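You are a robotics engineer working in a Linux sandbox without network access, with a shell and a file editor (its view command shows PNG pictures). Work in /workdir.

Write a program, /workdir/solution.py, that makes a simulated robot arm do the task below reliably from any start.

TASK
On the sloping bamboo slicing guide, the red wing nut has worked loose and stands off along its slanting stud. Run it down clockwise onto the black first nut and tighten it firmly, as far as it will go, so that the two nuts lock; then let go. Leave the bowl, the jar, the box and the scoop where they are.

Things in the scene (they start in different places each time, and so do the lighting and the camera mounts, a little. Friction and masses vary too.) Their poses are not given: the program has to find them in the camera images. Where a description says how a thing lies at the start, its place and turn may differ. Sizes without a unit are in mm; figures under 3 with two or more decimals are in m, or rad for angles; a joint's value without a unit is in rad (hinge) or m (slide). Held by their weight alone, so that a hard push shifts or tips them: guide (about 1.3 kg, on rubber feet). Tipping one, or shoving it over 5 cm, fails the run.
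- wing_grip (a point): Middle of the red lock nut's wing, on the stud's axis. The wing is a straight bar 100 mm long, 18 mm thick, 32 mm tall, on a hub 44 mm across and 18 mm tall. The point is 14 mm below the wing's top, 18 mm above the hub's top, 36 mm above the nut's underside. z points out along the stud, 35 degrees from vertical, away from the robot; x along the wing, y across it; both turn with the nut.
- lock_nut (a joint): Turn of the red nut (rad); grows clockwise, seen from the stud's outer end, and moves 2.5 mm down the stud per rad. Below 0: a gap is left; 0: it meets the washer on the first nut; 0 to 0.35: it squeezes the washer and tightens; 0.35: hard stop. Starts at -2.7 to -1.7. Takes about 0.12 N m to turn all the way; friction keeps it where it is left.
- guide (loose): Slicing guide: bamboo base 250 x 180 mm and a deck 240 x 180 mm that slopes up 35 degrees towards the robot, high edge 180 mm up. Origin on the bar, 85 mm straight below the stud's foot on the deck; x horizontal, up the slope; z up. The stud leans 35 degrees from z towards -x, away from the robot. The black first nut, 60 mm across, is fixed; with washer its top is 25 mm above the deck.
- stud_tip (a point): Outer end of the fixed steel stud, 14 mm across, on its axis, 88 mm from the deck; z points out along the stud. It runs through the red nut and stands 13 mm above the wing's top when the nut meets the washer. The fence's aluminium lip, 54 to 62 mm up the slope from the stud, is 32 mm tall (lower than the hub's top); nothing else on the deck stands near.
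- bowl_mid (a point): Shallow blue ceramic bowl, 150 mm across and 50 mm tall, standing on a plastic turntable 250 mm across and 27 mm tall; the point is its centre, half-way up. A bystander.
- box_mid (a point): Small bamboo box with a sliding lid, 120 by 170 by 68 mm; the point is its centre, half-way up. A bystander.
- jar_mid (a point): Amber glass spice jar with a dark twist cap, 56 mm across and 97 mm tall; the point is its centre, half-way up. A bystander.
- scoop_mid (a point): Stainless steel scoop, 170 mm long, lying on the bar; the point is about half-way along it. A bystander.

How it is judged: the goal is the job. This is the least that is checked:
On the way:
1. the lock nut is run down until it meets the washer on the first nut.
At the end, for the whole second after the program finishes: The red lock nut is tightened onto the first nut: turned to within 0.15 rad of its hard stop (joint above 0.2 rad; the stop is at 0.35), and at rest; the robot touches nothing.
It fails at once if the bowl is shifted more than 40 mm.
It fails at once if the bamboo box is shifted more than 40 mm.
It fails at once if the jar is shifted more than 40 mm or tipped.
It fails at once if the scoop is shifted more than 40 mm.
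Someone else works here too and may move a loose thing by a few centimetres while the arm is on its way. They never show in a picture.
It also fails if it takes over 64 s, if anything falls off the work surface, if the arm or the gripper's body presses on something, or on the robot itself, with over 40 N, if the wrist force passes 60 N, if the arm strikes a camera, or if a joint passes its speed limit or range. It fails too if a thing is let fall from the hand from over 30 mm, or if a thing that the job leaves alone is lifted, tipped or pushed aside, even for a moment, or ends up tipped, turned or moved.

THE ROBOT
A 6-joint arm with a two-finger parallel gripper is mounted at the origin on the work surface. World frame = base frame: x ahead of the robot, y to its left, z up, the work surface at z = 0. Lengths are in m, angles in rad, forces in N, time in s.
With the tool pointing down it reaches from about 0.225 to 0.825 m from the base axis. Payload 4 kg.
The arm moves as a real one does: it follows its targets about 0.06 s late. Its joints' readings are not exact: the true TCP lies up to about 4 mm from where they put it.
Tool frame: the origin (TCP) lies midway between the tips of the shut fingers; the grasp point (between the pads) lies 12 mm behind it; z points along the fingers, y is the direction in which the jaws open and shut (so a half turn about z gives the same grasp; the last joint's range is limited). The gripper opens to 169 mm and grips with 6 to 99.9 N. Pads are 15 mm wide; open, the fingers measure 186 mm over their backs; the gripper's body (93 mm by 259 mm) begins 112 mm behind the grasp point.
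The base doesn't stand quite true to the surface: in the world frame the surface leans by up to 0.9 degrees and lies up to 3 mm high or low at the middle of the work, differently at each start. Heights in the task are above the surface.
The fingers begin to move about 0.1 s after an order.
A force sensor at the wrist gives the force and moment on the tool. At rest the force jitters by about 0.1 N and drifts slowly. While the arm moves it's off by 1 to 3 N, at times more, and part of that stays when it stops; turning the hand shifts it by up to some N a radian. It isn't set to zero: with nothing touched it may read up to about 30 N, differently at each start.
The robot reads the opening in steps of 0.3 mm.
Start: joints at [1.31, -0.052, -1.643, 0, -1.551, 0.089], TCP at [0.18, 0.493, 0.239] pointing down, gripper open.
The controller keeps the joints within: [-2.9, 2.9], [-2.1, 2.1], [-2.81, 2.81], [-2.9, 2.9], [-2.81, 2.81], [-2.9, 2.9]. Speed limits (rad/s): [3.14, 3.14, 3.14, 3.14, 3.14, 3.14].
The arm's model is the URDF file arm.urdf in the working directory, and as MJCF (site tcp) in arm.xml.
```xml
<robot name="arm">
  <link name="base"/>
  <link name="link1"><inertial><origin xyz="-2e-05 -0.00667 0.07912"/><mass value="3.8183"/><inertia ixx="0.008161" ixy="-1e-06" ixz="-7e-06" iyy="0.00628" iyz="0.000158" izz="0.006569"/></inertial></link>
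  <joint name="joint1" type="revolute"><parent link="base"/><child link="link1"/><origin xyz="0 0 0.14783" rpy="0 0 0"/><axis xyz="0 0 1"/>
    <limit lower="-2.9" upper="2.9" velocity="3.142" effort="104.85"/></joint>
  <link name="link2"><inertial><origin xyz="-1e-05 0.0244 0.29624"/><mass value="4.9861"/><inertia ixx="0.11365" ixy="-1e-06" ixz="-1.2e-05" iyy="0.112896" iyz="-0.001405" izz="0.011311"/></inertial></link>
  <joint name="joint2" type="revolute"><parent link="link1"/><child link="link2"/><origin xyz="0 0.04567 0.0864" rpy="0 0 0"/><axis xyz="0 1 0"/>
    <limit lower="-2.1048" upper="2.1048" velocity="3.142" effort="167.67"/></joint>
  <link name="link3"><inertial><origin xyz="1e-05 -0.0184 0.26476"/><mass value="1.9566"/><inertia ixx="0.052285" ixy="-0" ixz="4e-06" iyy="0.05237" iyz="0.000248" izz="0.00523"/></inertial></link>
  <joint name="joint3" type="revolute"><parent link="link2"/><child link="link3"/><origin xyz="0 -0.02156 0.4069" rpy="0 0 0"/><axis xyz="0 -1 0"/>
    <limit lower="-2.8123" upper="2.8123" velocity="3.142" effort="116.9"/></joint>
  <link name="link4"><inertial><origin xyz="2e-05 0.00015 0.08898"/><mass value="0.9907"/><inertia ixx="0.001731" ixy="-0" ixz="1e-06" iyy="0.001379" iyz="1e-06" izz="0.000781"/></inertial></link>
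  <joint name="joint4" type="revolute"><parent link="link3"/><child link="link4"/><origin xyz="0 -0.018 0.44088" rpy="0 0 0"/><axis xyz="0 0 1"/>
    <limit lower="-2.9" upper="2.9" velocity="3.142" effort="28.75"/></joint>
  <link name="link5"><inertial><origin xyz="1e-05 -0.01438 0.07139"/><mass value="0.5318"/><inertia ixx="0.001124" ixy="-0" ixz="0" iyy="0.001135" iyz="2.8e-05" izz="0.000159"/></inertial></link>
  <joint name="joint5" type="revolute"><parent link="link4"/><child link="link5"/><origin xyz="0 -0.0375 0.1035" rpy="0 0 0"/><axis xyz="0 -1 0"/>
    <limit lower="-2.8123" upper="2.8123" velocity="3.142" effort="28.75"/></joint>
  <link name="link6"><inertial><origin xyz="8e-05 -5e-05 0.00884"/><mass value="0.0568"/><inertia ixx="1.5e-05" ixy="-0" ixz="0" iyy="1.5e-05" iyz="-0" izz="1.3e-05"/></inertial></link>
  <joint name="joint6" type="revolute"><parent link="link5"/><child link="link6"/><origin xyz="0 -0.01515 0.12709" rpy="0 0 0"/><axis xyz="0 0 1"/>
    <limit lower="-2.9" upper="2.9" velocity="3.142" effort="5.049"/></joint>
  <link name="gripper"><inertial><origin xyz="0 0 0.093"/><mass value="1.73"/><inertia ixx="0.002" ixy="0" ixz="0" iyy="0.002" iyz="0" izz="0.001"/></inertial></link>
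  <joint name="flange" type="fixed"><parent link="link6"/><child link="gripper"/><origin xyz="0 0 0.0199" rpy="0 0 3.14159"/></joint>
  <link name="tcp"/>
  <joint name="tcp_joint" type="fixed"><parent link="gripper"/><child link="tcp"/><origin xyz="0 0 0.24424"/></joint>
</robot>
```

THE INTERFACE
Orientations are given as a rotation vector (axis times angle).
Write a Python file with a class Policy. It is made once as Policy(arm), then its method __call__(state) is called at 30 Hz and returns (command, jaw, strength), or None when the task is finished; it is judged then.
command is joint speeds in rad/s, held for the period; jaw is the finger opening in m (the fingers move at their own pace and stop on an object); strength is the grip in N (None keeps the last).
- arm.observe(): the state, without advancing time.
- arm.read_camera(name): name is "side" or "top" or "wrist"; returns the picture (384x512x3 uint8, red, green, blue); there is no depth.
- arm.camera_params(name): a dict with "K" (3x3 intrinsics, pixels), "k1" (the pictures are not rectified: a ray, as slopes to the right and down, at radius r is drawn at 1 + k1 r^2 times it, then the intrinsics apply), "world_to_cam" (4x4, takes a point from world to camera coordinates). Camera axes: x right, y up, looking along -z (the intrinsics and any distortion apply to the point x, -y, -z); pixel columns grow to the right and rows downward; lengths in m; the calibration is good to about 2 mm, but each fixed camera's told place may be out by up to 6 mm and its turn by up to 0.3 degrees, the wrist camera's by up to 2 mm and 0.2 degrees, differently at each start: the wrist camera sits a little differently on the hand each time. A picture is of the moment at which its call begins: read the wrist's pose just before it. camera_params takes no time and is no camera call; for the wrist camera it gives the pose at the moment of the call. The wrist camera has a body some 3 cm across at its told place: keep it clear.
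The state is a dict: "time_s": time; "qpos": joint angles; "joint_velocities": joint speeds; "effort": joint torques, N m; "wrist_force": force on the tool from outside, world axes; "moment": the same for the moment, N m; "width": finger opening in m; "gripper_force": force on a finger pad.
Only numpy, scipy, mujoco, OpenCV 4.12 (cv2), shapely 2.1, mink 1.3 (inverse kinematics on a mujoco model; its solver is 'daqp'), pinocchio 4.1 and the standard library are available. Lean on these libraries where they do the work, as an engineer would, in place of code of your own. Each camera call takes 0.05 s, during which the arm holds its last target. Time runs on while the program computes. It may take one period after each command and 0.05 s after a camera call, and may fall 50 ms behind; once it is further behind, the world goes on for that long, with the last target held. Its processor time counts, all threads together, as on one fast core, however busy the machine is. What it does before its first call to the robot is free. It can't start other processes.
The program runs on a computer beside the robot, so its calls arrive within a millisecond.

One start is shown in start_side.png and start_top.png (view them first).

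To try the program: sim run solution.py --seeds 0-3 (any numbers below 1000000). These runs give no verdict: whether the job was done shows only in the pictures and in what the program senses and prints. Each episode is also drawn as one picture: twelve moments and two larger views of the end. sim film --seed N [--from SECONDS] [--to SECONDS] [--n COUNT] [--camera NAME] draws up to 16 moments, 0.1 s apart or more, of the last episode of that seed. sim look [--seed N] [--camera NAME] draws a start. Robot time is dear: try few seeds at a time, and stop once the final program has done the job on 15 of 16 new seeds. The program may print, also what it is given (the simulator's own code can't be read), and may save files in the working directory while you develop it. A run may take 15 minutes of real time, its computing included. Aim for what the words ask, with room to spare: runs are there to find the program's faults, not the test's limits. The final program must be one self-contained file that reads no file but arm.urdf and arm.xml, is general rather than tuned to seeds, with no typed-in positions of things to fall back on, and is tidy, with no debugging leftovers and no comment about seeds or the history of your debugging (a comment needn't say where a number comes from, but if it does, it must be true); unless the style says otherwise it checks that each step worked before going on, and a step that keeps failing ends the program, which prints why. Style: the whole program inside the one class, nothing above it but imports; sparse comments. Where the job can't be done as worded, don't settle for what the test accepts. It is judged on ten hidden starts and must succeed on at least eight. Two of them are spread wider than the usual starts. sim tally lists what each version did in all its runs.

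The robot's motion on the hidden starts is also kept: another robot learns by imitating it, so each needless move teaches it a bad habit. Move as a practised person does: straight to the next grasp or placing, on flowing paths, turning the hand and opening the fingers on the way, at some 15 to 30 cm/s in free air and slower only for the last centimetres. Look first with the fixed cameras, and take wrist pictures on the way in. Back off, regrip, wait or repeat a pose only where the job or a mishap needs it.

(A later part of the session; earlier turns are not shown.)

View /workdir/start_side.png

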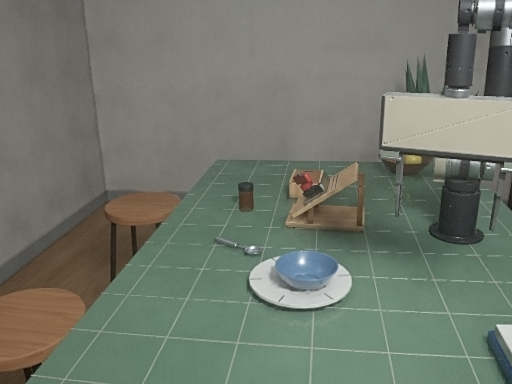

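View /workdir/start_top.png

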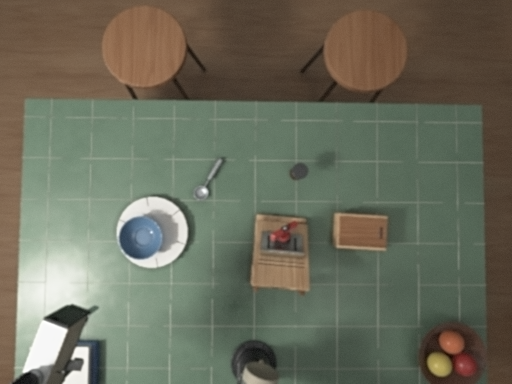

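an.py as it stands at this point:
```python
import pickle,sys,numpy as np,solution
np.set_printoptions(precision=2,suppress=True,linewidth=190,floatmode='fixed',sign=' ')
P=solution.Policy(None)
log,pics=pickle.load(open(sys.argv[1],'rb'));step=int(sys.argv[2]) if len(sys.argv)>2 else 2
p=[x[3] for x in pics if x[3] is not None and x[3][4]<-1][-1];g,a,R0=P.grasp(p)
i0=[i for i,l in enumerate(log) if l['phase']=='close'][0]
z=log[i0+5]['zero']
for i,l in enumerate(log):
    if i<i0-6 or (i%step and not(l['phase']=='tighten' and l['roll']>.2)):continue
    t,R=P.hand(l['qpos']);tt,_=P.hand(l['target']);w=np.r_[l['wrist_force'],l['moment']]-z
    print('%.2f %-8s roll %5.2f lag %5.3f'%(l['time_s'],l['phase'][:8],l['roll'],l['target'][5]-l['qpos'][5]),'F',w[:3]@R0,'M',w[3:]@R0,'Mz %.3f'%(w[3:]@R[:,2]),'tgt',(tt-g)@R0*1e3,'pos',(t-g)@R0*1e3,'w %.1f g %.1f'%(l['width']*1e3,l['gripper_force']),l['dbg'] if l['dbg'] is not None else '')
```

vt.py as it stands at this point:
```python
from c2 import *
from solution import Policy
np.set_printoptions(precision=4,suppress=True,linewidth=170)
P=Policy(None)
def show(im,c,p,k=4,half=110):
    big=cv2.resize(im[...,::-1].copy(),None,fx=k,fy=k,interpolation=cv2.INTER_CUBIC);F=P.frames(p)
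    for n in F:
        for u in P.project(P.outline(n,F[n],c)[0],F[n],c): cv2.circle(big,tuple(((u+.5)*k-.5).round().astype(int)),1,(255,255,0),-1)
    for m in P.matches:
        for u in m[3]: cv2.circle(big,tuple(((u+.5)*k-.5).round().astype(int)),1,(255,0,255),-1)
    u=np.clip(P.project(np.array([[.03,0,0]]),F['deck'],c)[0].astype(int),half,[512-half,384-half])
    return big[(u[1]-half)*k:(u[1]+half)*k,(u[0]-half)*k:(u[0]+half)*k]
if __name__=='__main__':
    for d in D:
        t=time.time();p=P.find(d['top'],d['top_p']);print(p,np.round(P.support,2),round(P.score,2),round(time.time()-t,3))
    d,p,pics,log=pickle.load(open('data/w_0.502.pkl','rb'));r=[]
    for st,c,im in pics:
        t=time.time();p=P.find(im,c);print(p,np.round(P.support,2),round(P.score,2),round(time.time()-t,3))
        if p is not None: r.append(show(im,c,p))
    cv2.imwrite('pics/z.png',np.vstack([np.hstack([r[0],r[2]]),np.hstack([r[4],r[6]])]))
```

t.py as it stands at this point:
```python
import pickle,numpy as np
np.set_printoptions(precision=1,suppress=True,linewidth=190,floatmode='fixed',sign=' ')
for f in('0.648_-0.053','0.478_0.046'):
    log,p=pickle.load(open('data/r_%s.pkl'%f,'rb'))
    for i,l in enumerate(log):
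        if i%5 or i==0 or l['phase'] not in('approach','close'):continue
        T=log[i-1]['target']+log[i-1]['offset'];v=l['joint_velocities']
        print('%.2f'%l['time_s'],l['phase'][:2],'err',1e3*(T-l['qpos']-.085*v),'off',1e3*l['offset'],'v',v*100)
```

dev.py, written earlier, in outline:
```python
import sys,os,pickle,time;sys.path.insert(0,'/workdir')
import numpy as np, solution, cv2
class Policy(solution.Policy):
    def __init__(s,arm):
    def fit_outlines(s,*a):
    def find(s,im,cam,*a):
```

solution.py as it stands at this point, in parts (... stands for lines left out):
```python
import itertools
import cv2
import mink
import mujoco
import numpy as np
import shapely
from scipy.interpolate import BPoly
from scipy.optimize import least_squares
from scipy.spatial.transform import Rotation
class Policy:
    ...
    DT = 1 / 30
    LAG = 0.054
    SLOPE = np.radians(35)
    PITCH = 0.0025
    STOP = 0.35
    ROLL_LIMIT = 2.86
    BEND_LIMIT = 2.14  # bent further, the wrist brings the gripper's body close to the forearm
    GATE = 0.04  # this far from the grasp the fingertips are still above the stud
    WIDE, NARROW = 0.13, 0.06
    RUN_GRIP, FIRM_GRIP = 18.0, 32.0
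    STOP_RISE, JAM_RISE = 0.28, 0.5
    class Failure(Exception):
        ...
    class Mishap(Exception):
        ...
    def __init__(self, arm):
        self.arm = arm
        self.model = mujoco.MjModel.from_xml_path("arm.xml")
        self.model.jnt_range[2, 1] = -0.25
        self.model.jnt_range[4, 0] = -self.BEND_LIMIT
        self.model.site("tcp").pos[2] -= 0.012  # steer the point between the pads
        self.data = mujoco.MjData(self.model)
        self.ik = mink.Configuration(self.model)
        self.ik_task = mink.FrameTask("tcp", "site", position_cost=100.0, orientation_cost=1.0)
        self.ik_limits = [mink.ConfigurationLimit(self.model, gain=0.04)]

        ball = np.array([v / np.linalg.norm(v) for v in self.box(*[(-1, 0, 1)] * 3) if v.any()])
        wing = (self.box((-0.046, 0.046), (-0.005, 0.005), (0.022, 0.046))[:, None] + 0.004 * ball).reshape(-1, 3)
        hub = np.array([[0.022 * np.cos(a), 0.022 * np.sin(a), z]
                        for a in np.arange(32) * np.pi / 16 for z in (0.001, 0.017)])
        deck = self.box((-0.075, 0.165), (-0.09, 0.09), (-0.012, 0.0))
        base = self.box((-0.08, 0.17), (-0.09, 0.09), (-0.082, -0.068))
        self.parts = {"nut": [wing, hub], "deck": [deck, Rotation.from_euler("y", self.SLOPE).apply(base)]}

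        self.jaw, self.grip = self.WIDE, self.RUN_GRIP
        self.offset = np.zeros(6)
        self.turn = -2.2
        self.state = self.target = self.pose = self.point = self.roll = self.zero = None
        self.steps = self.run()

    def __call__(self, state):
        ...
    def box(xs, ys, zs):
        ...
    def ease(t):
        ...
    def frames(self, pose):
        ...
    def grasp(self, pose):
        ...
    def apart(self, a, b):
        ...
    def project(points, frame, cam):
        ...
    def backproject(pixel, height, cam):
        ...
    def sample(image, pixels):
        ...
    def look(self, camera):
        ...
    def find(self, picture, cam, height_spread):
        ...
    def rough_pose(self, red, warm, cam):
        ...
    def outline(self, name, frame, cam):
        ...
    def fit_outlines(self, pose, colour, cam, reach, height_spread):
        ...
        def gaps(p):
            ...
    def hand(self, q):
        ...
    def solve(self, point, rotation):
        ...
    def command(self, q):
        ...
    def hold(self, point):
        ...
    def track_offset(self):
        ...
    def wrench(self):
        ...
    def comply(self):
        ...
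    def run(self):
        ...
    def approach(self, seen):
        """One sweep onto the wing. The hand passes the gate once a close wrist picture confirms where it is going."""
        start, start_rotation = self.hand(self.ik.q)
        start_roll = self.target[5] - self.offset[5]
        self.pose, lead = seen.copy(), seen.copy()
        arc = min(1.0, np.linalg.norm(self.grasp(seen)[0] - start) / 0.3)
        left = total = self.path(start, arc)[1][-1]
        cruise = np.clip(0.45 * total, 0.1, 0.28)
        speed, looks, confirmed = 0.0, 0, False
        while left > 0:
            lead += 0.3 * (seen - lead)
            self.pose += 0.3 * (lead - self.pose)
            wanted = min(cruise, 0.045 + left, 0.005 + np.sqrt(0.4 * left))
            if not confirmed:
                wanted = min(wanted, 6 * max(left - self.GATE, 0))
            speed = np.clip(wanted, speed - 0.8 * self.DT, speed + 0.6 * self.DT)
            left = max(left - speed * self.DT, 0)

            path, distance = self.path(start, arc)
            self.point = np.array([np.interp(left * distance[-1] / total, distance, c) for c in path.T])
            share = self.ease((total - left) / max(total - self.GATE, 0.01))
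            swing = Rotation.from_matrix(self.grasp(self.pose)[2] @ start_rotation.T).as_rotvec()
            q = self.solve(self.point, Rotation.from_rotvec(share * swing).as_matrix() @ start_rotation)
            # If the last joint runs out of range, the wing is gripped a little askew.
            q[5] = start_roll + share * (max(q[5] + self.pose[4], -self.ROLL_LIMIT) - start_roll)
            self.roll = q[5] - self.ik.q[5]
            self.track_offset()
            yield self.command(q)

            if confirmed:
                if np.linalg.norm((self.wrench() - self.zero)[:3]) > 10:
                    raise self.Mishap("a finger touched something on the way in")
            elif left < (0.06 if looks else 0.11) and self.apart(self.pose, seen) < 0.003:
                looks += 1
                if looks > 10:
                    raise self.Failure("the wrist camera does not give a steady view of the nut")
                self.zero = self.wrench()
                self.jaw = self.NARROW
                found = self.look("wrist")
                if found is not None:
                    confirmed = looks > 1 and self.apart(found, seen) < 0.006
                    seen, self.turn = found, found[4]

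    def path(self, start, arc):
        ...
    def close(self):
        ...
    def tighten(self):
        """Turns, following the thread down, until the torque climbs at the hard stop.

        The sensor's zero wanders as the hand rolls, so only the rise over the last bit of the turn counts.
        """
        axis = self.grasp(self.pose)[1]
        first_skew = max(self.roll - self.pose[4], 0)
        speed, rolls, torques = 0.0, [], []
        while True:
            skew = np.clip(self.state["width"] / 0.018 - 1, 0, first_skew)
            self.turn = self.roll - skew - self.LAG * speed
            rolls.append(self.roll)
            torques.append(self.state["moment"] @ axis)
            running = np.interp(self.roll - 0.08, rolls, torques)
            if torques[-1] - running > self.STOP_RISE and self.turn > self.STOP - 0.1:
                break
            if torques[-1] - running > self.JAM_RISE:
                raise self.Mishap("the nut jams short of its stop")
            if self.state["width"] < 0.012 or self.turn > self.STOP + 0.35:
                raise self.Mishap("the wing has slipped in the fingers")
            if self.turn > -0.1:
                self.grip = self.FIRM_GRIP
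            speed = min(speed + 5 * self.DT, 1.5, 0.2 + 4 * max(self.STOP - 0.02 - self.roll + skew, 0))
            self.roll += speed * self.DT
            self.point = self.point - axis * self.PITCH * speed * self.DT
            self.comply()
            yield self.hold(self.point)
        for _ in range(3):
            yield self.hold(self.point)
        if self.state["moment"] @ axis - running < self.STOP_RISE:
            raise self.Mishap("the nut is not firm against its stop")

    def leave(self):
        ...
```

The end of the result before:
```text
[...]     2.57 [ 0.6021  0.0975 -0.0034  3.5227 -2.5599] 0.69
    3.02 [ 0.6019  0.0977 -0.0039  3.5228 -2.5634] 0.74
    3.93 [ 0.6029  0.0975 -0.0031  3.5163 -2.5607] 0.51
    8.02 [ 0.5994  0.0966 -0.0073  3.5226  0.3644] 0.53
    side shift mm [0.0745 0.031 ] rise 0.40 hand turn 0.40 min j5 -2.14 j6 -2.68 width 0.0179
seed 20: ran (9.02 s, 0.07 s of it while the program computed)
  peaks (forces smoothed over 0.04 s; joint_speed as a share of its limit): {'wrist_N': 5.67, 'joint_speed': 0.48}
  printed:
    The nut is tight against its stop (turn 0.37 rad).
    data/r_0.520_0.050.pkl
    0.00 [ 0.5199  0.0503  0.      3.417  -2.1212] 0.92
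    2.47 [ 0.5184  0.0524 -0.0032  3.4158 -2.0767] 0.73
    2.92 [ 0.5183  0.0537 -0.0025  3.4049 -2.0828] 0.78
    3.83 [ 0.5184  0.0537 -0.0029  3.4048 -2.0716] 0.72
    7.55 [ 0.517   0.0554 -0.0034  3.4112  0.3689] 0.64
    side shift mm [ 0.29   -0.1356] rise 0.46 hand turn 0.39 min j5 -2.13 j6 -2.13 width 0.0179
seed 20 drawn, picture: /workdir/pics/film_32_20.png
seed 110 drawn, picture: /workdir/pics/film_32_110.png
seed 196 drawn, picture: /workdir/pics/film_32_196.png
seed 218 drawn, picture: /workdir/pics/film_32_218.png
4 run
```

```bash
cd /workdir; python an.py data/r_0.478_0.046.pkl 3 | cut -c1-175; cat > t.py <<'E'
from vt import *
P.matches=[]
r=[]
for n,i in(('0.478_0.046',4),('0.520_0.050',4)):
    log,pics=pickle.load(open('data/r_%s.pkl'%n,'rb'));t,im,c,p,_=pics[i];r.append(show(im,c,p,5,90))
cv2.imwrite('pics/z.png',np.hstack(r))
E
python t.py
```

View /workdir/pics/z.png

```text
3.50 approach roll -2.51 lag -0.001 F [ 0.52 -0.24 -0.14] M [ 0.00 -0.00  0.01] Mz 0.005 tgt [-0.53 -0.73 -2.75] pos [-0.36 -0.64 -7.24] w 59.9 g 0.0 
3.60 approach roll -2.51 lag -0.001 F [ 0.07  0.38  0.18] M [ 0.01 -0.00  0.00] Mz 0.003 tgt [-0.53 -0.72  0.18] pos [-0.47 -0.62 -2.59] w 59.9 g 0.0 
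3.75 close    roll -2.51 lag -0.001 F [-0.00 -0.06 -0.23] M [ 0.01  0.01 -0.00] Mz -0.002 tgt [-0.53 -0.72  0.18] pos [-0.52 -0.62 -0.25] w 59.9 g 0.0 
3.85 close    roll -2.51 lag -0.001 F [-0.16 -0.03 -0.17] M [-0.00 -0.01 -0.00] Mz -0.000 tgt [-0.53 -0.72  0.18] pos [-0.56 -0.55 -0.33] w 51.5 g 0.0 
3.95 close    roll -2.51 lag -0.001 F [ 0.05  0.01 -0.13] M [ 0.01 -0.00 -0.00] Mz -0.001 tgt [-0.53 -0.72  0.18] pos [-0.56 -0.55 -0.35] w 28.5 g 0.0 
4.05 tighten  roll -2.51 lag 0.005 F [-0.34 -1.53 -0.91] M [ 0.47  0.06 -0.11] Mz -0.110 tgt [-0.58 -0.76  0.22] pos [-0.96  0.20 -0.38] w 19.8 g 16.7 
4.15 tighten  roll -2.46 lag 0.042 F [-0.59 -0.69 -0.36] M [ 0.15 -0.10 -0.14] Mz -0.143 tgt [-0.63 -0.73  0.41] pos [-0.93  0.11 -0.37] w 20.1 g 16.9 
4.25 tighten  roll -2.36 lag 0.084 F [-1.33  1.10  0.14] M [-0.29 -0.23 -0.17] Mz -0.169 tgt [-0.67 -0.70  0.73] pos [-0.95  0.03 -0.25] w 20.1 g 16.9 
4.35 tighten  roll -2.21 lag 0.121 F [-1.05  0.26  0.27] M [-0.08 -0.16 -0.22] Mz -0.222 tgt [-0.68 -0.69  1.14] pos [-1.02  0.19  0.03] w 20.1 g 17.0 
4.45 tighten  roll -2.06 lag 0.127 F [-1.82  0.72 -1.16] M [-0.16 -0.22 -0.28] Mz -0.278 tgt [-0.77 -0.66  1.56] pos [-1.10  0.27  0.40] w 20.1 g 17.0 
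4.55 tighten  roll -1.91 lag 0.127 F [-0.94  0.43 -0.32] M [-0.18 -0.27 -0.35] Mz -0.349 tgt [-0.77 -0.66  1.98] pos [-1.21  0.36  0.77] w 20.1 g 17.0 
4.65 tighten  roll -1.76 lag 0.127 F [-0.87  1.94 -1.66] M [-0.13 -0.32 -0.39] Mz -0.393 tgt [-0.81 -0.56  2.37] pos [-1.32  0.44  1.15] w 20.1 g 17.0 
4.75 tighten  roll -1.61 lag 0.127 F [-1.16  2.24 -0.70] M [-0.12 -0.38 -0.45] Mz -0.454 tgt [-0.86 -0.46  2.78] pos [-1.43  0.50  1.53] w 20.1 g 17.0 
4.85 tighten  roll -1.46 lag 0.127 F [-1.33  1.77 -0.13] M [-0.04 -0.43 -0.50] Mz -0.499 tgt [-0.95 -0.34  3.19] pos [-1.56  0.54  1.91] w 20.1 g 17.0 
4.95 tighten  roll -1.31 lag 0.127 F [-1.49  0.89 -2.36] M [ 0.02 -0.47 -0.53] Mz -0.534 tgt [-0.99 -0.32  3.58] pos [-1.69  0.57  2.29] w 20.1 g 17.0 
5.05 tighten  roll -1.16 lag 0.127 F [-1.24  1.40 -1.47] M [ 0.05 -0.52 -0.57] Mz -0.576 tgt [-1.05 -0.26  3.96] pos [-1.81  0.56  2.66] w 20.1 g 17.0 
5.15 tighten  roll -1.01 lag 0.127 F [-1.28  1.17 -1.59] M [ 0.13 -0.54 -0.59] Mz -0.591 tgt [-1.13 -0.19  4.35] pos [-1.93  0.55  3.04] w 20.1 g 17.0 
5.25 tighten  roll -0.86 lag 0.127 F [-2.43  0.89 -1.63] M [ 0.15 -0.58 -0.61] Mz -0.612 tgt [-1.28 -0.10  4.73] pos [-2.04  0.50  3.41] w 20.1 g 17.0 
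5.35 tighten  roll -0.71 lag 0.127 F [-2.10  2.04 -1.71] M [ 0.19 -0.57 -0.62] Mz -0.619 tgt [-1.44  0.04  5.11] pos [-2.16  0.45  3.78] w 20.1 g 17.0 
5.45 tighten  roll -0.56 lag 0.127 F [-2.69  1.17 -0.98] M [ 0.24 -0.55 -0.60] Mz -0.602 tgt [-1.65  0.15  5.52] pos [-2.26  0.37  4.16] w 20.1 g 17.0 
5.55 tighten  roll -0.41 lag 0.127 F [-2.63  1.95 -0.83] M [ 0.24 -0.50 -0.58] Mz -0.586 tgt [-1.91  0.29  5.91] pos [-2.36  0.28  4.52] w 20.1 g 17.0 
5.65 tighten  roll -0.26 lag 0.127 F [-2.55 -0.46 -1.14] M [ 0.46 -0.38 -0.56] Mz -0.563 tgt [-2.13  0.33  6.31] pos [-2.46  0.22  4.91] w 20.1 g 17.0 
5.75 tighten  roll -0.11 lag 0.128 F [-1.40 -0.36 -1.37] M [ 0.58 -0.28 -0.52] Mz -0.520 tgt [-2.22  0.30  6.70] pos [-2.54  0.14  5.28] w 20.1 g 17.0 
5.85 tighten  roll  0.04 lag 0.127 F [-2.29 -0.33 -1.74] M [ 0.69 -0.23 -0.47] Mz -0.472 tgt [-2.29  0.29  7.09] pos [-2.58  0.03  5.66] w 20.1 g 17.0 
5.95 tighten  roll  0.18 lag 0.125 F [-1.49 -1.79 -2.43] M [ 0.80 -0.14 -0.43] Mz -0.429 tgt [-2.44  0.20  7.46] pos [-2.62 -0.06  6.03] w 20.1 g 17.0 
5.98 tighten  roll  0.22 lag 0.113 F [-1.80 -2.07 -0.99] M [ 0.91 -0.08 -0.41] Mz -0.407 tgt [-2.49  0.15  7.56] pos [-2.63 -0.11  6.17] w 19.5 g 29.5 
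6.02 tighten  roll  0.25 lag 0.098 F [-1.89 -2.37 -1.61] M [ 0.97 -0.01 -0.38] Mz -0.378 tgt [-2.54  0.09  7.65] pos [-2.64 -0.14  6.29] w 19.5 g 29.5 
6.05 tighten  roll  0.28 lag 0.085 F [-1.61 -1.95 -1.55] M [ 0.98  0.03 -0.36] Mz -0.364 tgt [-2.58  0.04  7.72] pos [-2.65 -0.16  6.39] w 19.5 g 29.5 
6.08 tighten  roll  0.31 lag 0.074 F [-1.76 -1.80 -1.74] M [ 1.02  0.09 -0.35] Mz -0.347 tgt [-2.62 -0.00  7.78] pos [-2.66 -0.19  6.48] w 19.5 g 29.4 
6.12 tighten  roll  0.33 lag 0.064 F [-1.27 -1.78 -0.99] M [ 1.04  0.13 -0.32] Mz -0.323 tgt [-2.65 -0.04  7.84] pos [-2.67 -0.21  6.56] w 19.5 g 29.4 
6.15 tighten  roll  0.35 lag 0.055 F [-1.00 -2.21 -1.50] M [ 1.06  0.17 -0.32] Mz -0.322 tgt [-2.67 -0.09  7.89] pos [-2.67 -0.22  6.64] w 19.5 g 29.4 
6.18 tighten  roll  0.36 lag 0.048 F [-0.83 -1.75 -2.09] M [ 1.08  0.19 -0.31] Mz -0.307 tgt [-2.69 -0.13  7.93] pos [-2.68 -0.24  6.69] w 19.5 g 29.4 
6.22 tighten  roll  0.37 lag 0.042 F [-1.08 -2.72 -2.05] M [ 1.08  0.23 -0.31] Mz -0.307 tgt [-2.71 -0.20  7.97] pos [-2.68 -0.25  6.74] w 19.5 g 29.4 
6.25 tighten  roll  0.39 lag 0.036 F [-0.93 -2.43 -1.97] M [ 1.10  0.26 -0.30] Mz -0.294 tgt [-2.74 -0.26  8.00] pos [-2.69 -0.26  6.79] w 19.5 g 29.4 
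6.28 tighten  roll  0.40 lag 0.031 F [-0.76 -2.14 -1.49] M [ 1.12  0.29 -0.30] Mz -0.295 tgt [-2.75 -0.31  8.03] pos [-2.69 -0.27  6.83] w 19.5 g 29.4 
6.32 tighten  roll  0.41 lag 0.027 F [-0.14 -2.46 -1.77] M [ 1.11  0.31 -0.29] Mz -0.283 tgt [-2.76 -0.37  8.05] pos [-2.70 -0.28  6.86] w 19.5 g 29.3 
6.35 tighten  roll  0.41 lag 0.024 F [-0.29 -2.33 -1.83] M [ 1.12  0.34 -0.28] Mz -0.279 tgt [-2.76 -0.42  8.07] pos [-2.70 -0.29  6.89] w 19.5 g 29.3 
6.38 tighten  roll  0.42 lag 0.020 F [-0.61 -2.25 -2.11] M [ 1.09  0.34 -0.28] Mz -0.275 tgt [-2.78 -0.47  8.09] pos [-2.70 -0.30  6.91] w 19.5 g 29.3 
6.42 tighten  roll  0.43 lag 0.018 F [-0.66 -2.13 -2.14] M [ 1.07  0.34 -0.27] Mz -0.264 tgt [-2.79 -0.52  8.10] pos [-2.70 -0.31  6.94] w 19.5 g 29.3 
6.45 tighten  roll  0.43 lag 0.017 F [-0.67 -1.88 -2.24] M [ 1.07  0.35 -0.27] Mz -0.268 tgt [-2.81 -0.55  8.12] pos [-2.70 -0.32  6.96] w 19.5 g 29.3 
6.48 tighten  roll  0.44 lag 0.017 F [-0.25 -2.05 -2.24] M [ 1.07  0.37 -0.25] Mz -0.251 tgt [-2.81 -0.60  8.13] pos [-2.70 -0.32  6.99] w 19.5 g 29.3 
6.52 tighten  roll  0.45 lag 0.017 F [-0.20 -2.02 -2.53] M [ 1.05  0.38 -0.26] Mz -0.259 tgt [-2.81 -0.64  8.14] pos [-2.71 -0.33  7.01] w 19.5 g 29.3 
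6.55 tighten  roll  0.45 lag 0.016 F [-0.32 -2.02 -3.12] M [ 1.04  0.39 -0.26] Mz -0.259 tgt [-2.82 -0.68  8.15] pos [-2.71 -0.34  7.03] w 19.5 g 29.3 
6.58 tighten  roll  0.46 lag 0.016 F [-0.29 -1.90 -3.37] M [ 1.03  0.41 -0.25] Mz -0.246 tgt [-2.83 -0.71  8.16] pos [-2.71 -0.34  7.06] w 19.5 g 29.3 
6.62 tighten  roll  0.47 lag 0.016 F [-0.70 -1.95 -3.22] M [ 1.03  0.43 -0.24] Mz -0.235 tgt [-2.84 -0.75  8.16] pos [-2.71 -0.35  7.07] w 19.5 g 29.3 
6.65 tighten  roll  0.47 lag 0.016 F [-0.07 -1.85 -3.46] M [ 1.01  0.43 -0.25] Mz -0.245 tgt [-2.84 -0.79  8.17] pos [-2.71 -0.36  7.10] w 19.5 g 29.3 
6.68 tighten  roll  0.48 lag 0.016 F [-0.37 -2.01 -3.76] M [ 1.00  0.45 -0.24] Mz -0.241 tgt [-2.85 -0.83  8.17] pos [-2.72 -0.37  7.12] w 19.5 g 29.3 
6.72 tighten  roll  0.49 lag 0.016 F [-0.47 -1.69 -3.70] M [ 0.99  0.47 -0.25] Mz -0.244 tgt [-2.86 -0.86  8.17] pos [-2.72 -0.38  7.14] w 19.5 g 29.3 
6.75 tighten  roll  0.49 lag 0.016 F [-0.25 -1.54 -3.84] M [ 0.97  0.49 -0.25] Mz -0.245 tgt [-2.86 -0.88  8.17] pos [-2.73 -0.38  7.15] w 19.5 g 29.3 
6.78 tighten  roll  0.50 lag 0.016 F [ 0.04 -1.74 -4.02] M [ 0.96  0.50 -0.24] Mz -0.237 tgt [-2.86 -0.91  8.17] pos [-2.73 -0.39  7.17] w 19.5 g 29.3 
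6.82 tighten  roll  0.51 lag 0.016 F [ 0.12 -1.81 -4.54] M [ 0.94  0.52 -0.23] Mz -0.223 tgt [-2.86 -0.94  8.17] pos [-2.72 -0.41  7.19] w 19.5 g 29.3 
6.85 tighten  roll  0.51 lag 0.016 F [ 0.21 -1.49 -4.48] M [ 0.92  0.54 -0.22] Mz -0.221 tgt [-2.86 -0.96  8.17] pos [-2.73 -0.41  7.22] w 19.5 g 29.3 
6.88 tighten  roll  0.52 lag 0.016 F [ 0.27 -1.39 -4.21] M [ 0.91  0.55 -0.22] Mz -0.219 tgt [-2.85 -0.97  8.16] pos [-2.73 -0.42  7.23] w 19.5 g 29.3 
6.92 tighten  roll  0.53 lag 0.016 F [ 0.89 -1.45 -4.42] M [ 0.90  0.56 -0.24] Mz -0.235 tgt [-2.84 -1.00  8.16] pos [-2.74 -0.43  7.25] w 19.5 g 29.3 
6.95 tighten  roll  0.53 lag 0.016 F [ 0.47 -1.61 -4.59] M [ 0.88  0.58 -0.23] Mz -0.226 tgt [-2.83 -1.02  8.16] pos [-2.74 -0.44  7.27] w 19.5 g 29.3 
6.98 tighten  roll  0.54 lag 0.016 F [ 0.67 -1.06 -4.95] M [ 0.84  0.56 -0.29] Mz -0.287 tgt [-2.83 -1.03  8.15] pos [-2.73 -0.46  7.28] w 19.5 g 29.8 
7.02 tighten  roll  0.55 lag 0.016 F [ 0.40 -0.38 -4.93] M [ 0.76  0.50 -0.35] Mz -0.347 tgt [-2.83 -1.03  8.14] pos [-2.73 -0.49  7.28] w 19.5 g 30.3 
7.05 tighten  roll  0.55 lag 0.017 F [ 0.05 -0.69 -5.00] M [ 0.72  0.46 -0.41] Mz -0.407 tgt [-2.83 -1.03  8.13] pos [-2.74 -0.50  7.28] w 19.8 g 30.9 
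7.08 tighten  roll  0.56 lag 0.017 F [ 0.08 -0.48 -5.20] M [ 0.67  0.43 -0.47] Mz -0.468 tgt [-2.83 -1.03  8.12] pos [-2.73 -0.51  7.29] w 19.8 g 31.4 
7.12 tighten  roll  0.56 lag 0.011 F [-0.46 -0.51 -5.30] M [ 0.64  0.40 -0.54] Mz -0.535 tgt [-2.83 -1.03  8.12] pos [-2.74 -0.53  7.29] w 19.8 g 32.1 
7.15 tighten  roll  0.56 lag 0.005 F [-0.26 -0.48 -5.24] M [ 0.61  0.38 -0.59] Mz -0.589 tgt [-2.83 -1.03  8.12] pos [-2.73 -0.54  7.30] w 19.8 g 32.6 
7.18 tighten  roll  0.56 lag 0.002 F [-0.31 -0.39 -5.26] M [ 0.59  0.37 -0.62] Mz -0.613 tgt [-2.83 -1.03  8.12] pos [-2.73 -0.55  7.30] w 19.8 g 32.8 
7.25 leave    roll  0.56 lag 0.001 F [-0.37 -0.40 -5.49] M [ 0.52  0.35 -0.63] Mz -0.625 tgt [-2.83 -1.03  8.12] pos [-2.73 -0.57  7.30] w 19.8 g 33.0 
7.35 leave    roll  0.56 lag -0.005 F [-1.08  0.34 -0.35] M [ 0.26  0.16 -0.07] Mz -0.073 tgt [-2.83 -1.03  8.12] pos [-2.82 -0.55  7.47] w 22.8 g 0.0 
7.45 leave    roll  0.56 lag -0.007 F [-0.86  0.62 -0.34] M [ 0.21  0.18 -0.07] Mz -0.074 tgt [-2.83 -1.03  7.67] pos [-2.98 -0.74  8.05] w 43.4 g 0.0 
7.55 leave    roll  0.56 lag -0.006 F [-0.62  1.15  1.95] M [ 0.23  0.23 -0.08] Mz -0.081 tgt [-3.01 -1.05  1.55] pos [-3.20 -0.75  7.81] w 57.7 g 0.0 
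7.65 leave    roll  0.56 lag -0.005 F [-1.20  0.83  1.40] M [ 0.20  0.19 -0.08] Mz -0.075 tgt [ -4.12  -1.08 -10.53] pos [-4.14 -0.67  0.77] w 59.6 g 0.0 
7.75 leave    roll  0.56 lag -0.006 F [-0.84  1.70  0.80] M [ 0.22  0.22 -0.08] Mz -0.078 tgt [ -6.72  -1.11 -26.60] pos [ -5.25  -0.71 -12.80] w 59.9 g 0.0 
7.85 leave    roll  0.56 lag -0.006 F [-0.34  0.61  0.11] M [ 0.22  0.21 -0.07] Mz -0.073 tgt [-10.38  -1.14 -43.23] pos [ -7.84  -0.80 -29.41] w 59.9 g 0.0 
7.95 leave    roll  0.56 lag -0.006 F [-1.34  0.43 -0.46] M [ 0.23  0.17 -0.08] Mz -0.084 tgt [-13.52  -1.17 -55.44] pos [-11.33  -0.99 -45.85] w 59.9 g 0.0 
8.05 leave    roll  0.56 lag -0.003 F [-1.73  0.82 -2.63] M [ 0.23  0.14 -0.07] Mz -0.068 tgt [-14.30  -1.17 -58.26] pos [-14.06  -1.19 -57.12] w 59.9 g 0.0
```

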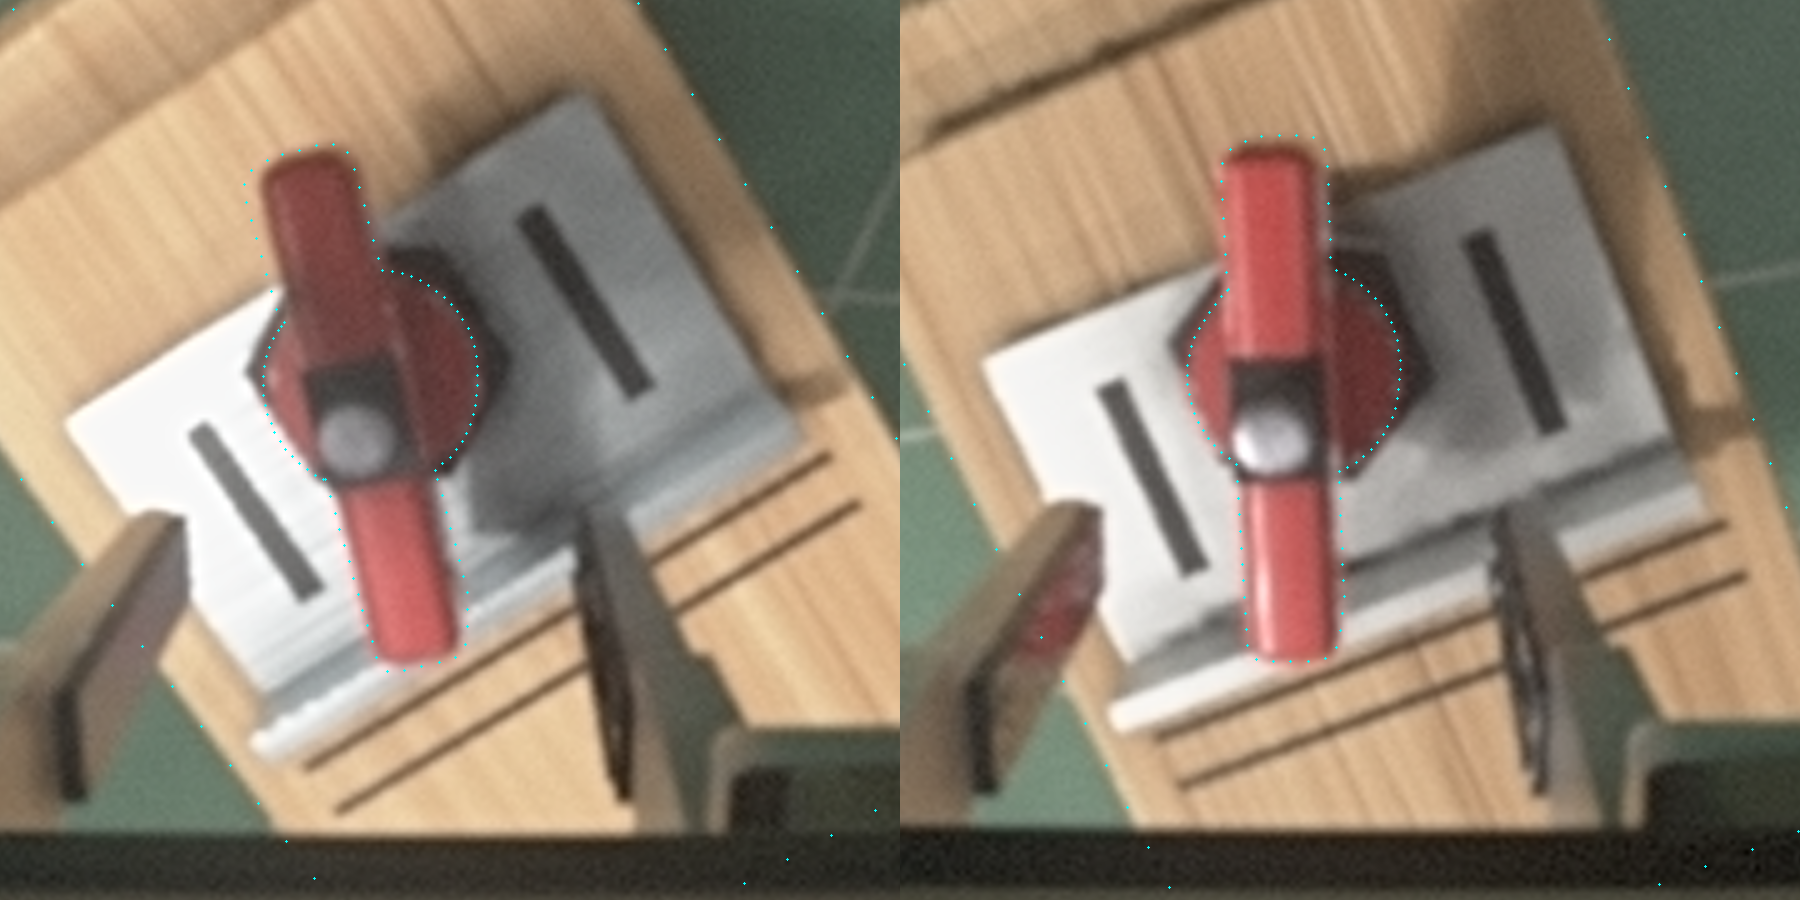

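```bash
cd /workdir; cat > shape.py <<'E'
import glob,pickle,numpy as np,cv2,solution
from scipy.optimize import least_squares
np.set_printoptions(precision=2,suppress=True,linewidth=170)
P=solution.Policy(None);S=[]
for f in glob.glob('data/r_*'):
    for t,im,c,p,_ in pickle.load(open(f,'rb'))[1][1:]:
        if p is None: continue
        r,g,b=cv2.split(cv2.GaussianBlur(im.astype(np.float32),(0,0),.7));S.append(({"deck":r-g,"nut":r-g-1.2*np.maximum(g-b,0)},c,p))
ball=np.array([v/np.linalg.norm(v) for v in P.box(*[(-1,0,1)]*3) if v.any()])
def setm(x):
    L,W,R,z0,z1,hr=np.array(x)*1e-3
    P.parts['nut']=[(P.box((R-L,L-R),(R-W,W-R),(z0+R,z1-R))[:,None]+R*ball).reshape(-1,3),np.array([[hr*np.cos(a),hr*np.sin(a),z] for a in np.arange(32)*np.pi/16 for z in(.001,.017)])]
def resid():
    rows=[];sup=[]
    for col,c,p in S:
        for r in(4,3,3): p,s=P.fit_outlines(p,col,c,r,.004)
        sup.append(s);F=P.frames(p)['nut'];pts,n=P.outline('nut',F,c);px=P.project(pts,F,c);o=np.arange(-4,4.1,.5)
        pr=P.sample(col['nut'],px[:,None]+o[:,None]*n[:,None]);d=np.maximum(pr[:,:-4]-pr[:,4:],0);pk=d.max(1);w=np.maximum(d-.7*pk[:,None],1e-9);sh=w@o[2:-2]/w.sum(1)
        ok=pk>.4*np.percentile(pk,75);rows.append(np.c_[pts*1e3,sh,n][ok])
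    R=np.vstack(rows);x,y,z,sh,nx,ny=R.T
    G={'end near':(abs(x)>44)&(ny<-.9),'end far':(abs(x)>44)&(ny>.9),'L out':(abs(x)>36)&(nx<-.9),'L in':(abs(x)>22)&(abs(x)<36)&(nx<-.9),'R out':(abs(x)>36)&(nx>.9),'R in':(abs(x)>22)&(abs(x)<36)&(nx>.9),'hub':z<17.5}
    print({k:round(np.median(sh[m]),2).item() for k,m in G.items()},'mad %.3f sup %.2f min %.2f'%(np.mean(np.minimum(abs(sh),1.5)),np.mean(sup),min(sup)))
for x in([50,9,4,18,50,22],[49,8,4,18,50,22],[49,8,4,22,50,21.7],[49,8,4,26,50,21.7],[49,7.6,4,22,50,21.7],[48.5,8,5,22,50,21.7],[49,8,4,22,48,21.7],[49,8,2.5,24,48,21.7]):
    setm(x);print(x);resid()
E
python shape.py
```

```text
[50, 9, 4, 18, 50, 22]
{'end near': -1.44, 'end far': -0.41, 'L out': -0.97, 'L in': -0.63, 'R out': -1.29, 'R in': -1.41, 'hub': -0.33} mad 0.693 sup 0.68 min 0.53
[49, 8, 4, 18, 50, 22]
{'end near': -0.4, 'end far': 0.08, 'L out': -0.12, 'L in': 0.03, 'R out': -0.14, 'R in': -0.26, 'hub': -0.35} mad 0.483 sup 0.72 min 0.53
[49, 8, 4, 22, 50, 21.7]
{'end near': 0.3, 'end far': 0.04, 'L out': -0.05, 'L in': 0.03, 'R out': -0.09, 'R in': -0.1, 'hub': -0.09} mad 0.412 sup 0.73 min 0.53
[49, 8, 4, 26, 50, 21.7]
{'end near': 0.59, 'end far': 0.02, 'L out': 0.03, 'L in': 0.12, 'R out': -0.0, 'R in': 0.07, 'hub': -0.1} mad 0.417 sup 0.72 min 0.56
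[49, 7.6, 4, 22, 50, 21.7]
{'end near': 0.27, 'end far': 0.14, 'L out': 0.27, 'L in': 0.36, 'R out': 0.23, 'R in': 0.25, 'hub': -0.09} mad 0.456 sup 0.72 min 0.57
[48.5, 8, 5, 22, 50, 21.7]
{'end near': 1.05, 'end far': 0.7, 'L out': 0.1, 'L in': 0.08, 'R out': 0.12, 'R in': -0.01, 'hub': -0.1} mad 0.454 sup 0.71 min 0.51
[49, 8, 4, 22, 48, 21.7]
{'end near': 0.24, 'end far': 0.54, 'L out': 0.07, 'L in': 0.14, 'R out': 0.04, 'R in': 0.06, 'hub': -0.09} mad 0.430 sup 0.72 min 0.49
[49, 8, 2.5, 24, 48, 21.7]
{'end near': 0.12, 'end far': 0.09, 'L out': -0.06, 'L in': 0.07, 'R out': -0.2, 'R in': 0.01, 'hub': -0.09} mad 0.429 sup 0.73 min 0.55
```

```bash
cd /workdir; python - <<'E'
s=open('solution.py').read()
def rep(a,b):
    global s
    assert s.count(a)==1,a
    s=s.replace(a,b)
rep("        ball = np.array","        # The nut as its colour shows it: rounded at the edges, and a little slimmer than it is.\n        ball = np.array")
rep("(-0.046, 0.046), (-0.005, 0.005), (0.022, 0.046)","(-0.045, 0.045), (-0.004, 0.004), (0.0255, 0.046)")
rep("0.022 * np.cos(a), 0.022 * np.sin(a)","0.0217 * np.cos(a), 0.0217 * np.sin(a)")
rep('self.state["width"] / 0.018 - 1','(self.state["width"] - 0.018) / 0.012')
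open('solution.py','w').write(s)
E
sim run dev.py --seeds 30-37 | grep -v drawn
```

```text
seed 30: ran (9.62 s)
  peaks (forces smoothed over 0.04 s; joint_speed as a share of its limit): {'wrist_N': 5.38, 'joint_speed': 0.48}
  printed:
    The nut is tight against its stop (turn 0.36 rad).
    data/r_0.444_-0.099.pkl
    0.00 [ 0.4436 -0.0985  0.      2.9364 -2.5761] 0.87
    2.83 [ 0.4439 -0.0986 -0.005   2.9225 -2.5758] 0.74
    3.25 [ 0.4439 -0.0977 -0.006   2.9218 -2.5823] 0.83
    4.17 [ 0.4441 -0.0973 -0.0057  2.9207 -2.5732] 0.70
    8.22 [ 0.445  -0.0949 -0.0028  2.921   0.3627] 0.69
    side shift mm [ 0.2943 -0.0667] rise 0.47 hand turn 0.39 min j5 -2.07 j6 -2.51 width 0.0179
seed 31: ran (8.88 s)
  peaks (forces smoothed over 0.04 s; joint_speed as a share of its limit): {'wrist_N': 4.86, 'joint_speed': 0.47}
  printed:
    The nut is tight against its stop (turn 0.37 rad).
    data/r_0.601_0.040.pkl
    0.00 [ 0.6013  0.0396  0.      3.4318 -1.7141] 0.95
    2.70 [ 0.5921  0.0388 -0.0031  3.4136 -1.7056] 0.88
    3.15 [ 0.5922  0.0399 -0.0019  3.4137 -1.7071] 0.76
    4.07 [ 0.5917  0.0396 -0.0027  3.4181 -1.7256] 0.60
    7.48 [ 0.5931  0.0382 -0.0004  3.4237  0.3666] 0.64
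    side shift mm [-0.1448  0.0494] rise 0.49 hand turn 0.38 min j5 -2.14 j6 -1.81 width 0.0179
seed 32: ran (9.07 s, 0.28 s of it while the program computed)
  peaks (forces smoothed over 0.04 s; joint_speed as a share of its limit): {'wrist_N': 5.94, 'joint_speed': 0.47}
  printed:
    The nut is tight against its stop (turn 0.37 rad).
    data/r_0.440_-0.013.pkl
    0.00 [ 0.4399 -0.0127  0.      3.0107 -1.7519] 0.94
    2.57 [ 0.4394 -0.023  -0.0017  3.0055 -1.7374] 0.72
    2.98 [ 0.4395 -0.0216 -0.0012  3.0009 -1.7379] 0.81
    3.90 [ 0.4377 -0.0207 -0.002   3.001  -1.7357] 0.64
    7.38 [ 0.4371 -0.0181 -0.0036  3.0188  0.3654] 0.58
    side shift mm [0.4584 0.0131] rise 0.53 hand turn 0.39 min j5 -2.06 j6 -1.61 width 0.0179
seed 33: ran (9.45 s, 0.13 s of it while the program computed)
  peaks (forces smoothed over 0.04 s; joint_speed as a share of its limit): {'wrist_N': 8.64, 'joint_speed': 0.47}
  printed:
    The nut is tight against its stop (turn 0.38 rad).
    data/r_0.589_0.083.pkl
    0.00 [ 0.5887  0.0832  0.      2.9199 -2.3035] 0.95
    2.67 [ 0.5872  0.0834 -0.002   2.9031 -2.277 ] 0.71
    3.08 [ 0.587   0.0844 -0.0022  2.9072 -2.2867] 0.70
    4.00 [ 0.5869  0.0843 -0.0023  2.9066 -2.2855] 0.56
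    7.92 [ 0.5842  0.0843 -0.0084  2.9166  0.3772] 0.41
    side shift mm [ 0.7877 -0.4243] rise 0.42 hand turn 0.40 min j5 -2.14 j6 -1.93 width 0.0179
seed 34: ran (8.92 s)
  peaks (forces smoothed over 0.04 s; joint_speed as a share of its limit): {'wrist_N': 5.96, 'joint_speed': 0.47}
  printed:
    The nut is tight against its stop (turn 0.36 rad).
    data/r_0.492_0.033.pkl
    0.00 [ 0.4917  0.0334  0.      3.0627 -1.9853] 0.94
    2.53 [ 0.4916  0.0367 -0.0034  3.0577 -1.9752] 0.80
    2.95 [ 0.4918  0.0369 -0.0035  3.0539 -1.9799] 0.81
    3.87 [ 0.492   0.0369 -0.0035  3.0551 -1.98  ] 0.67
    7.52 [ 0.4891  0.0401 -0.0052  3.0639  0.3572] 0.60
    side shift mm [ 0.7126 -0.2617] rise 0.47 hand turn 0.39 min j5 -2.10 j6 -1.80 width 0.0179
seed 35: ran (9.58 s)
  peaks (forces smoothed over 0.04 s; joint_speed as a share of its limit): {'wrist_N': 4.9, 'joint_speed': 0.51}
  printed:
    The nut is tight against its stop (turn 0.35 rad).
    data/r_0.548_-0.089.pkl
    0.00 [ 0.5485 -0.0886  0.      3.4943 -2.463 ] 0.90
    2.90 [ 0.5462 -0.0907 -0.0041  3.4922 -2.4453] 0.76
    3.32 [ 0.5464 -0.0903 -0.0043  3.4934 -2.444 ] 0.77
    4.23 [ 0.5462 -0.0903 -0.0047  3.493  -2.438 ] 0.71
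    8.18 [ 0.5436 -0.0882 -0.0033  3.4953  0.3515] 0.72
    side shift mm [ 0.0867 -0.0544] rise 0.48 hand turn 0.39 min j5 -2.11 j6 -2.76 width 0.0179
seed 36: ran (9.28 s)
  peaks (forces smoothed over 0.04 s; joint_speed as a share of its limit): {'wrist_N': 7.48, 'joint_speed': 0.48}
  printed:
    The nut is tight against its stop (turn 0.38 rad).
    data/r_0.430_-0.001.pkl
    0.00 [ 0.4305 -0.0014  0.      2.7738 -2.4223] 0.87
    2.53 [ 0.4299  0.0022  0.0018  2.7677 -2.4041] 0.71
    2.98 [ 0.4308  0.0026  0.0019  2.7689 -2.4216] 0.63
    3.90 [ 0.4311  0.0026  0.0016  2.7698 -2.4183] 0.54
    7.88 [ 0.4268  0.0047 -0.003   2.7888  0.3772] 0.43
    side shift mm [0.0337 0.0094] rise 0.44 hand turn 0.40 min j5 -2.04 j6 -2.11 width 0.0179
seed 37: ran (9.35 s)
  peaks (forces smoothed over 0.04 s; joint_speed as a share of its limit): {'wrist_N': 5.64, 'joint_speed': 0.62}
  printed:
    The nut is tight against its stop (turn 0.38 rad).
    data/r_0.441_-0.002.pkl
    0.00 [ 0.4412 -0.002   0.      3.4482 -2.6935] 0.91
    2.43 [ 0.4353 -0.0019 -0.0031  3.4402 -2.6829] 0.85
    2.88 [ 0.4362 -0.0012 -0.0026  3.4375 -2.692 ] 0.75
    3.80 [ 0.4366 -0.0012 -0.0027  3.4377 -2.6831] 0.60
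    7.95 [ 0.4325  0.     -0.0056  3.459   0.3837] 0.49
    side shift mm [ 0.6423 -0.7587] rise 0.42 hand turn 0.40 min j5 -2.05 j6 -2.81 width 0.0179
8 run
```

```bash
cd /workdir; python - <<'E'
s=open('solution.py').read()
a='''                    raise self.Mishap("a finger touched'''
s=s.replace(a,'''                    self.point = self.point + 0.015 * self.grasp(self.pose)[1]\n'''+a)
open('solution.py','w').write(s)
for n,(k,d) in dict(A=(1,[.03,-.03,0,.2,0]),B=(2,[-.03,.015,0,-.1,0]),C=(3,[0,.018,0,0,0]),D=(3,[.03,0,0,0,0])).items():
    open('inj%s.py'%n,'w').write('''import sys;sys.path.insert(0,'/workdir')
import dev,numpy as np
class Policy(dev.Policy):
    def look(s,c):
        p=super().look(c)
        return p+np.array(%r) if p is not None and len(s.pics)<=%d else p
'''%(d,k))
E
for n in A B C D; do echo == $n; sim run inj$n.py --seeds 34 ; done
```

```text
== A
seed 34: ran (9.11 s, 0.06 s of it while the program computed)
  peaks (forces smoothed over 0.04 s; joint_speed as a share of its limit): {'wrist_N': 5.71, 'joint_speed': 0.47}
  printed:
    The nut is tight against its stop (turn 0.36 rad).
    data/r_0.492_0.033.pkl
    0.00 [ 0.4917  0.0334  0.      3.0627 -1.9853] 0.94
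    2.63 [ 0.4921  0.0366 -0.0035  3.0548 -1.978 ] 0.85
    3.08 [ 0.492   0.0369 -0.0034  3.0536 -1.9811] 0.78
    4.00 [ 0.4921  0.0368 -0.0034  3.0545 -1.981 ] 0.66
    7.65 [ 0.4893  0.0402 -0.0052  3.0647  0.358 ] 0.63
    side shift mm [ 0.6776 -0.2403] rise 0.38 hand turn 0.39 min j5 -2.13 j6 -1.93 width 0.0179
seed 34 drawn, picture: /workdir/pics/film_41_34.png
1 run
== B
seed 34: ran (9.32 s, 0.18 s of it while the program computed)
  peaks (forces smoothed over 0.04 s; joint_speed as a share of its limit): {'wrist_N': 5.63, 'joint_speed': 0.47}
  printed:
    The nut is tight against its stop (turn 0.36 rad).
    data/r_0.492_0.033.pkl
    0.00 [ 0.4917  0.0334  0.      3.0627 -1.9853] 0.94
    2.43 [ 0.4915  0.0365 -0.0031  3.057  -1.9713] 0.62
    2.88 [ 0.4916  0.0367 -0.0034  3.0553 -1.9742] 0.59
    3.30 [ 0.4921  0.0368 -0.0032  3.0539 -1.9798] 0.68
    4.08 [ 0.4918  0.0368 -0.0036  3.0549 -1.978 ] 0.68
    7.73 [ 0.4894  0.0398 -0.0048  3.0607  0.3579] 0.62
    side shift mm [ 0.8508 -0.3474] rise 0.39 hand turn 0.39 min j5 -2.07 j6 -1.80 width 0.0179
seed 34 drawn, picture: /workdir/pics/film_42_34.png
1 run
== C
seed 34: ran (10.99 s, 0.14 s of it while the program computed)
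  peaks (forces smoothed over 0.04 s; joint_speed as a share of its limit): {'wrist_N': 6.46, 'joint_speed': 0.47}
  printed:
    Mishap: the guide has moved
    The nut is tight against its stop (turn 0.36 rad).
    data/r_0.492_0.033.pkl
    0.00 [ 0.4917  0.0334  0.      3.0627 -1.9853] 0.94
    2.47 [ 0.4918  0.0365 -0.003   3.0567 -1.9765] 0.68
    2.92 [ 0.4915  0.0369 -0.0036  3.0574 -1.9759] 0.79
    3.83 [ 0.4921  0.037  -0.0032  3.0573 -1.9814] 0.63
    4.55 [ 0.4917  0.0369 -0.0034  3.0557 -1.9813] 0.81
    4.63 [ 0.4918  0.0369 -0.0033  3.0557 -1.9804] 0.83
    4.88 [ 0.4919  0.037  -0.0034  3.0523 -1.982 ] 0.82
    5.80 [ 0.492   0.0369 -0.0035  3.0548 -1.9786] 0.66
    9.45 [ 0.4894  0.0398 -0.0048  3.0606  0.3601] 0.65
    side shift mm [ 0.6494 -0.3034] rise 0.44 hand turn 0.39 min j5 -2.10 j6 -1.80 width 0.0179
seed 34 drawn, picture: /workdir/pics/film_43_34.png
1 run
== D
seed 34: ran (11.08 s)
  peaks (forces smoothed over 0.04 s; joint_speed as a share of its limit): {'wrist_N': 6.8, 'joint_speed': 0.47}
  printed:
    Mishap: the guide has moved
    The nut is tight against its stop (turn 0.36 rad).
    data/r_0.492_0.033.pkl
    0.00 [ 0.4917  0.0334  0.      3.0627 -1.9853] 0.94
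    2.60 [ 0.4915  0.0367 -0.0034  3.0559 -1.9774] 0.85
    3.02 [ 0.4917  0.037  -0.0032  3.0525 -1.9802] 0.81
    3.93 [ 0.4922  0.037  -0.0032  3.0545 -1.9836] 0.66
    4.65 [ 0.4915  0.037  -0.0034  3.0537 -1.9806] 0.78
    4.73 [ 0.4917  0.037  -0.0032  3.0536 -1.9808] 0.75
    5.12 [ 0.4918  0.0369 -0.0034  3.0543 -1.9784] 0.78
    6.03 [ 0.4919  0.0369 -0.0035  3.0554 -1.9795] 0.68
    9.68 [ 0.489   0.0399 -0.0052  3.0628  0.3579] 0.64
    side shift mm [ 0.7672 -0.3261] rise 0.34 hand turn 0.39 min j5 -2.13 j6 -1.81 width 0.0179
seed 34 drawn, picture: /workdir/pics/film_44_34.png
1 run
```

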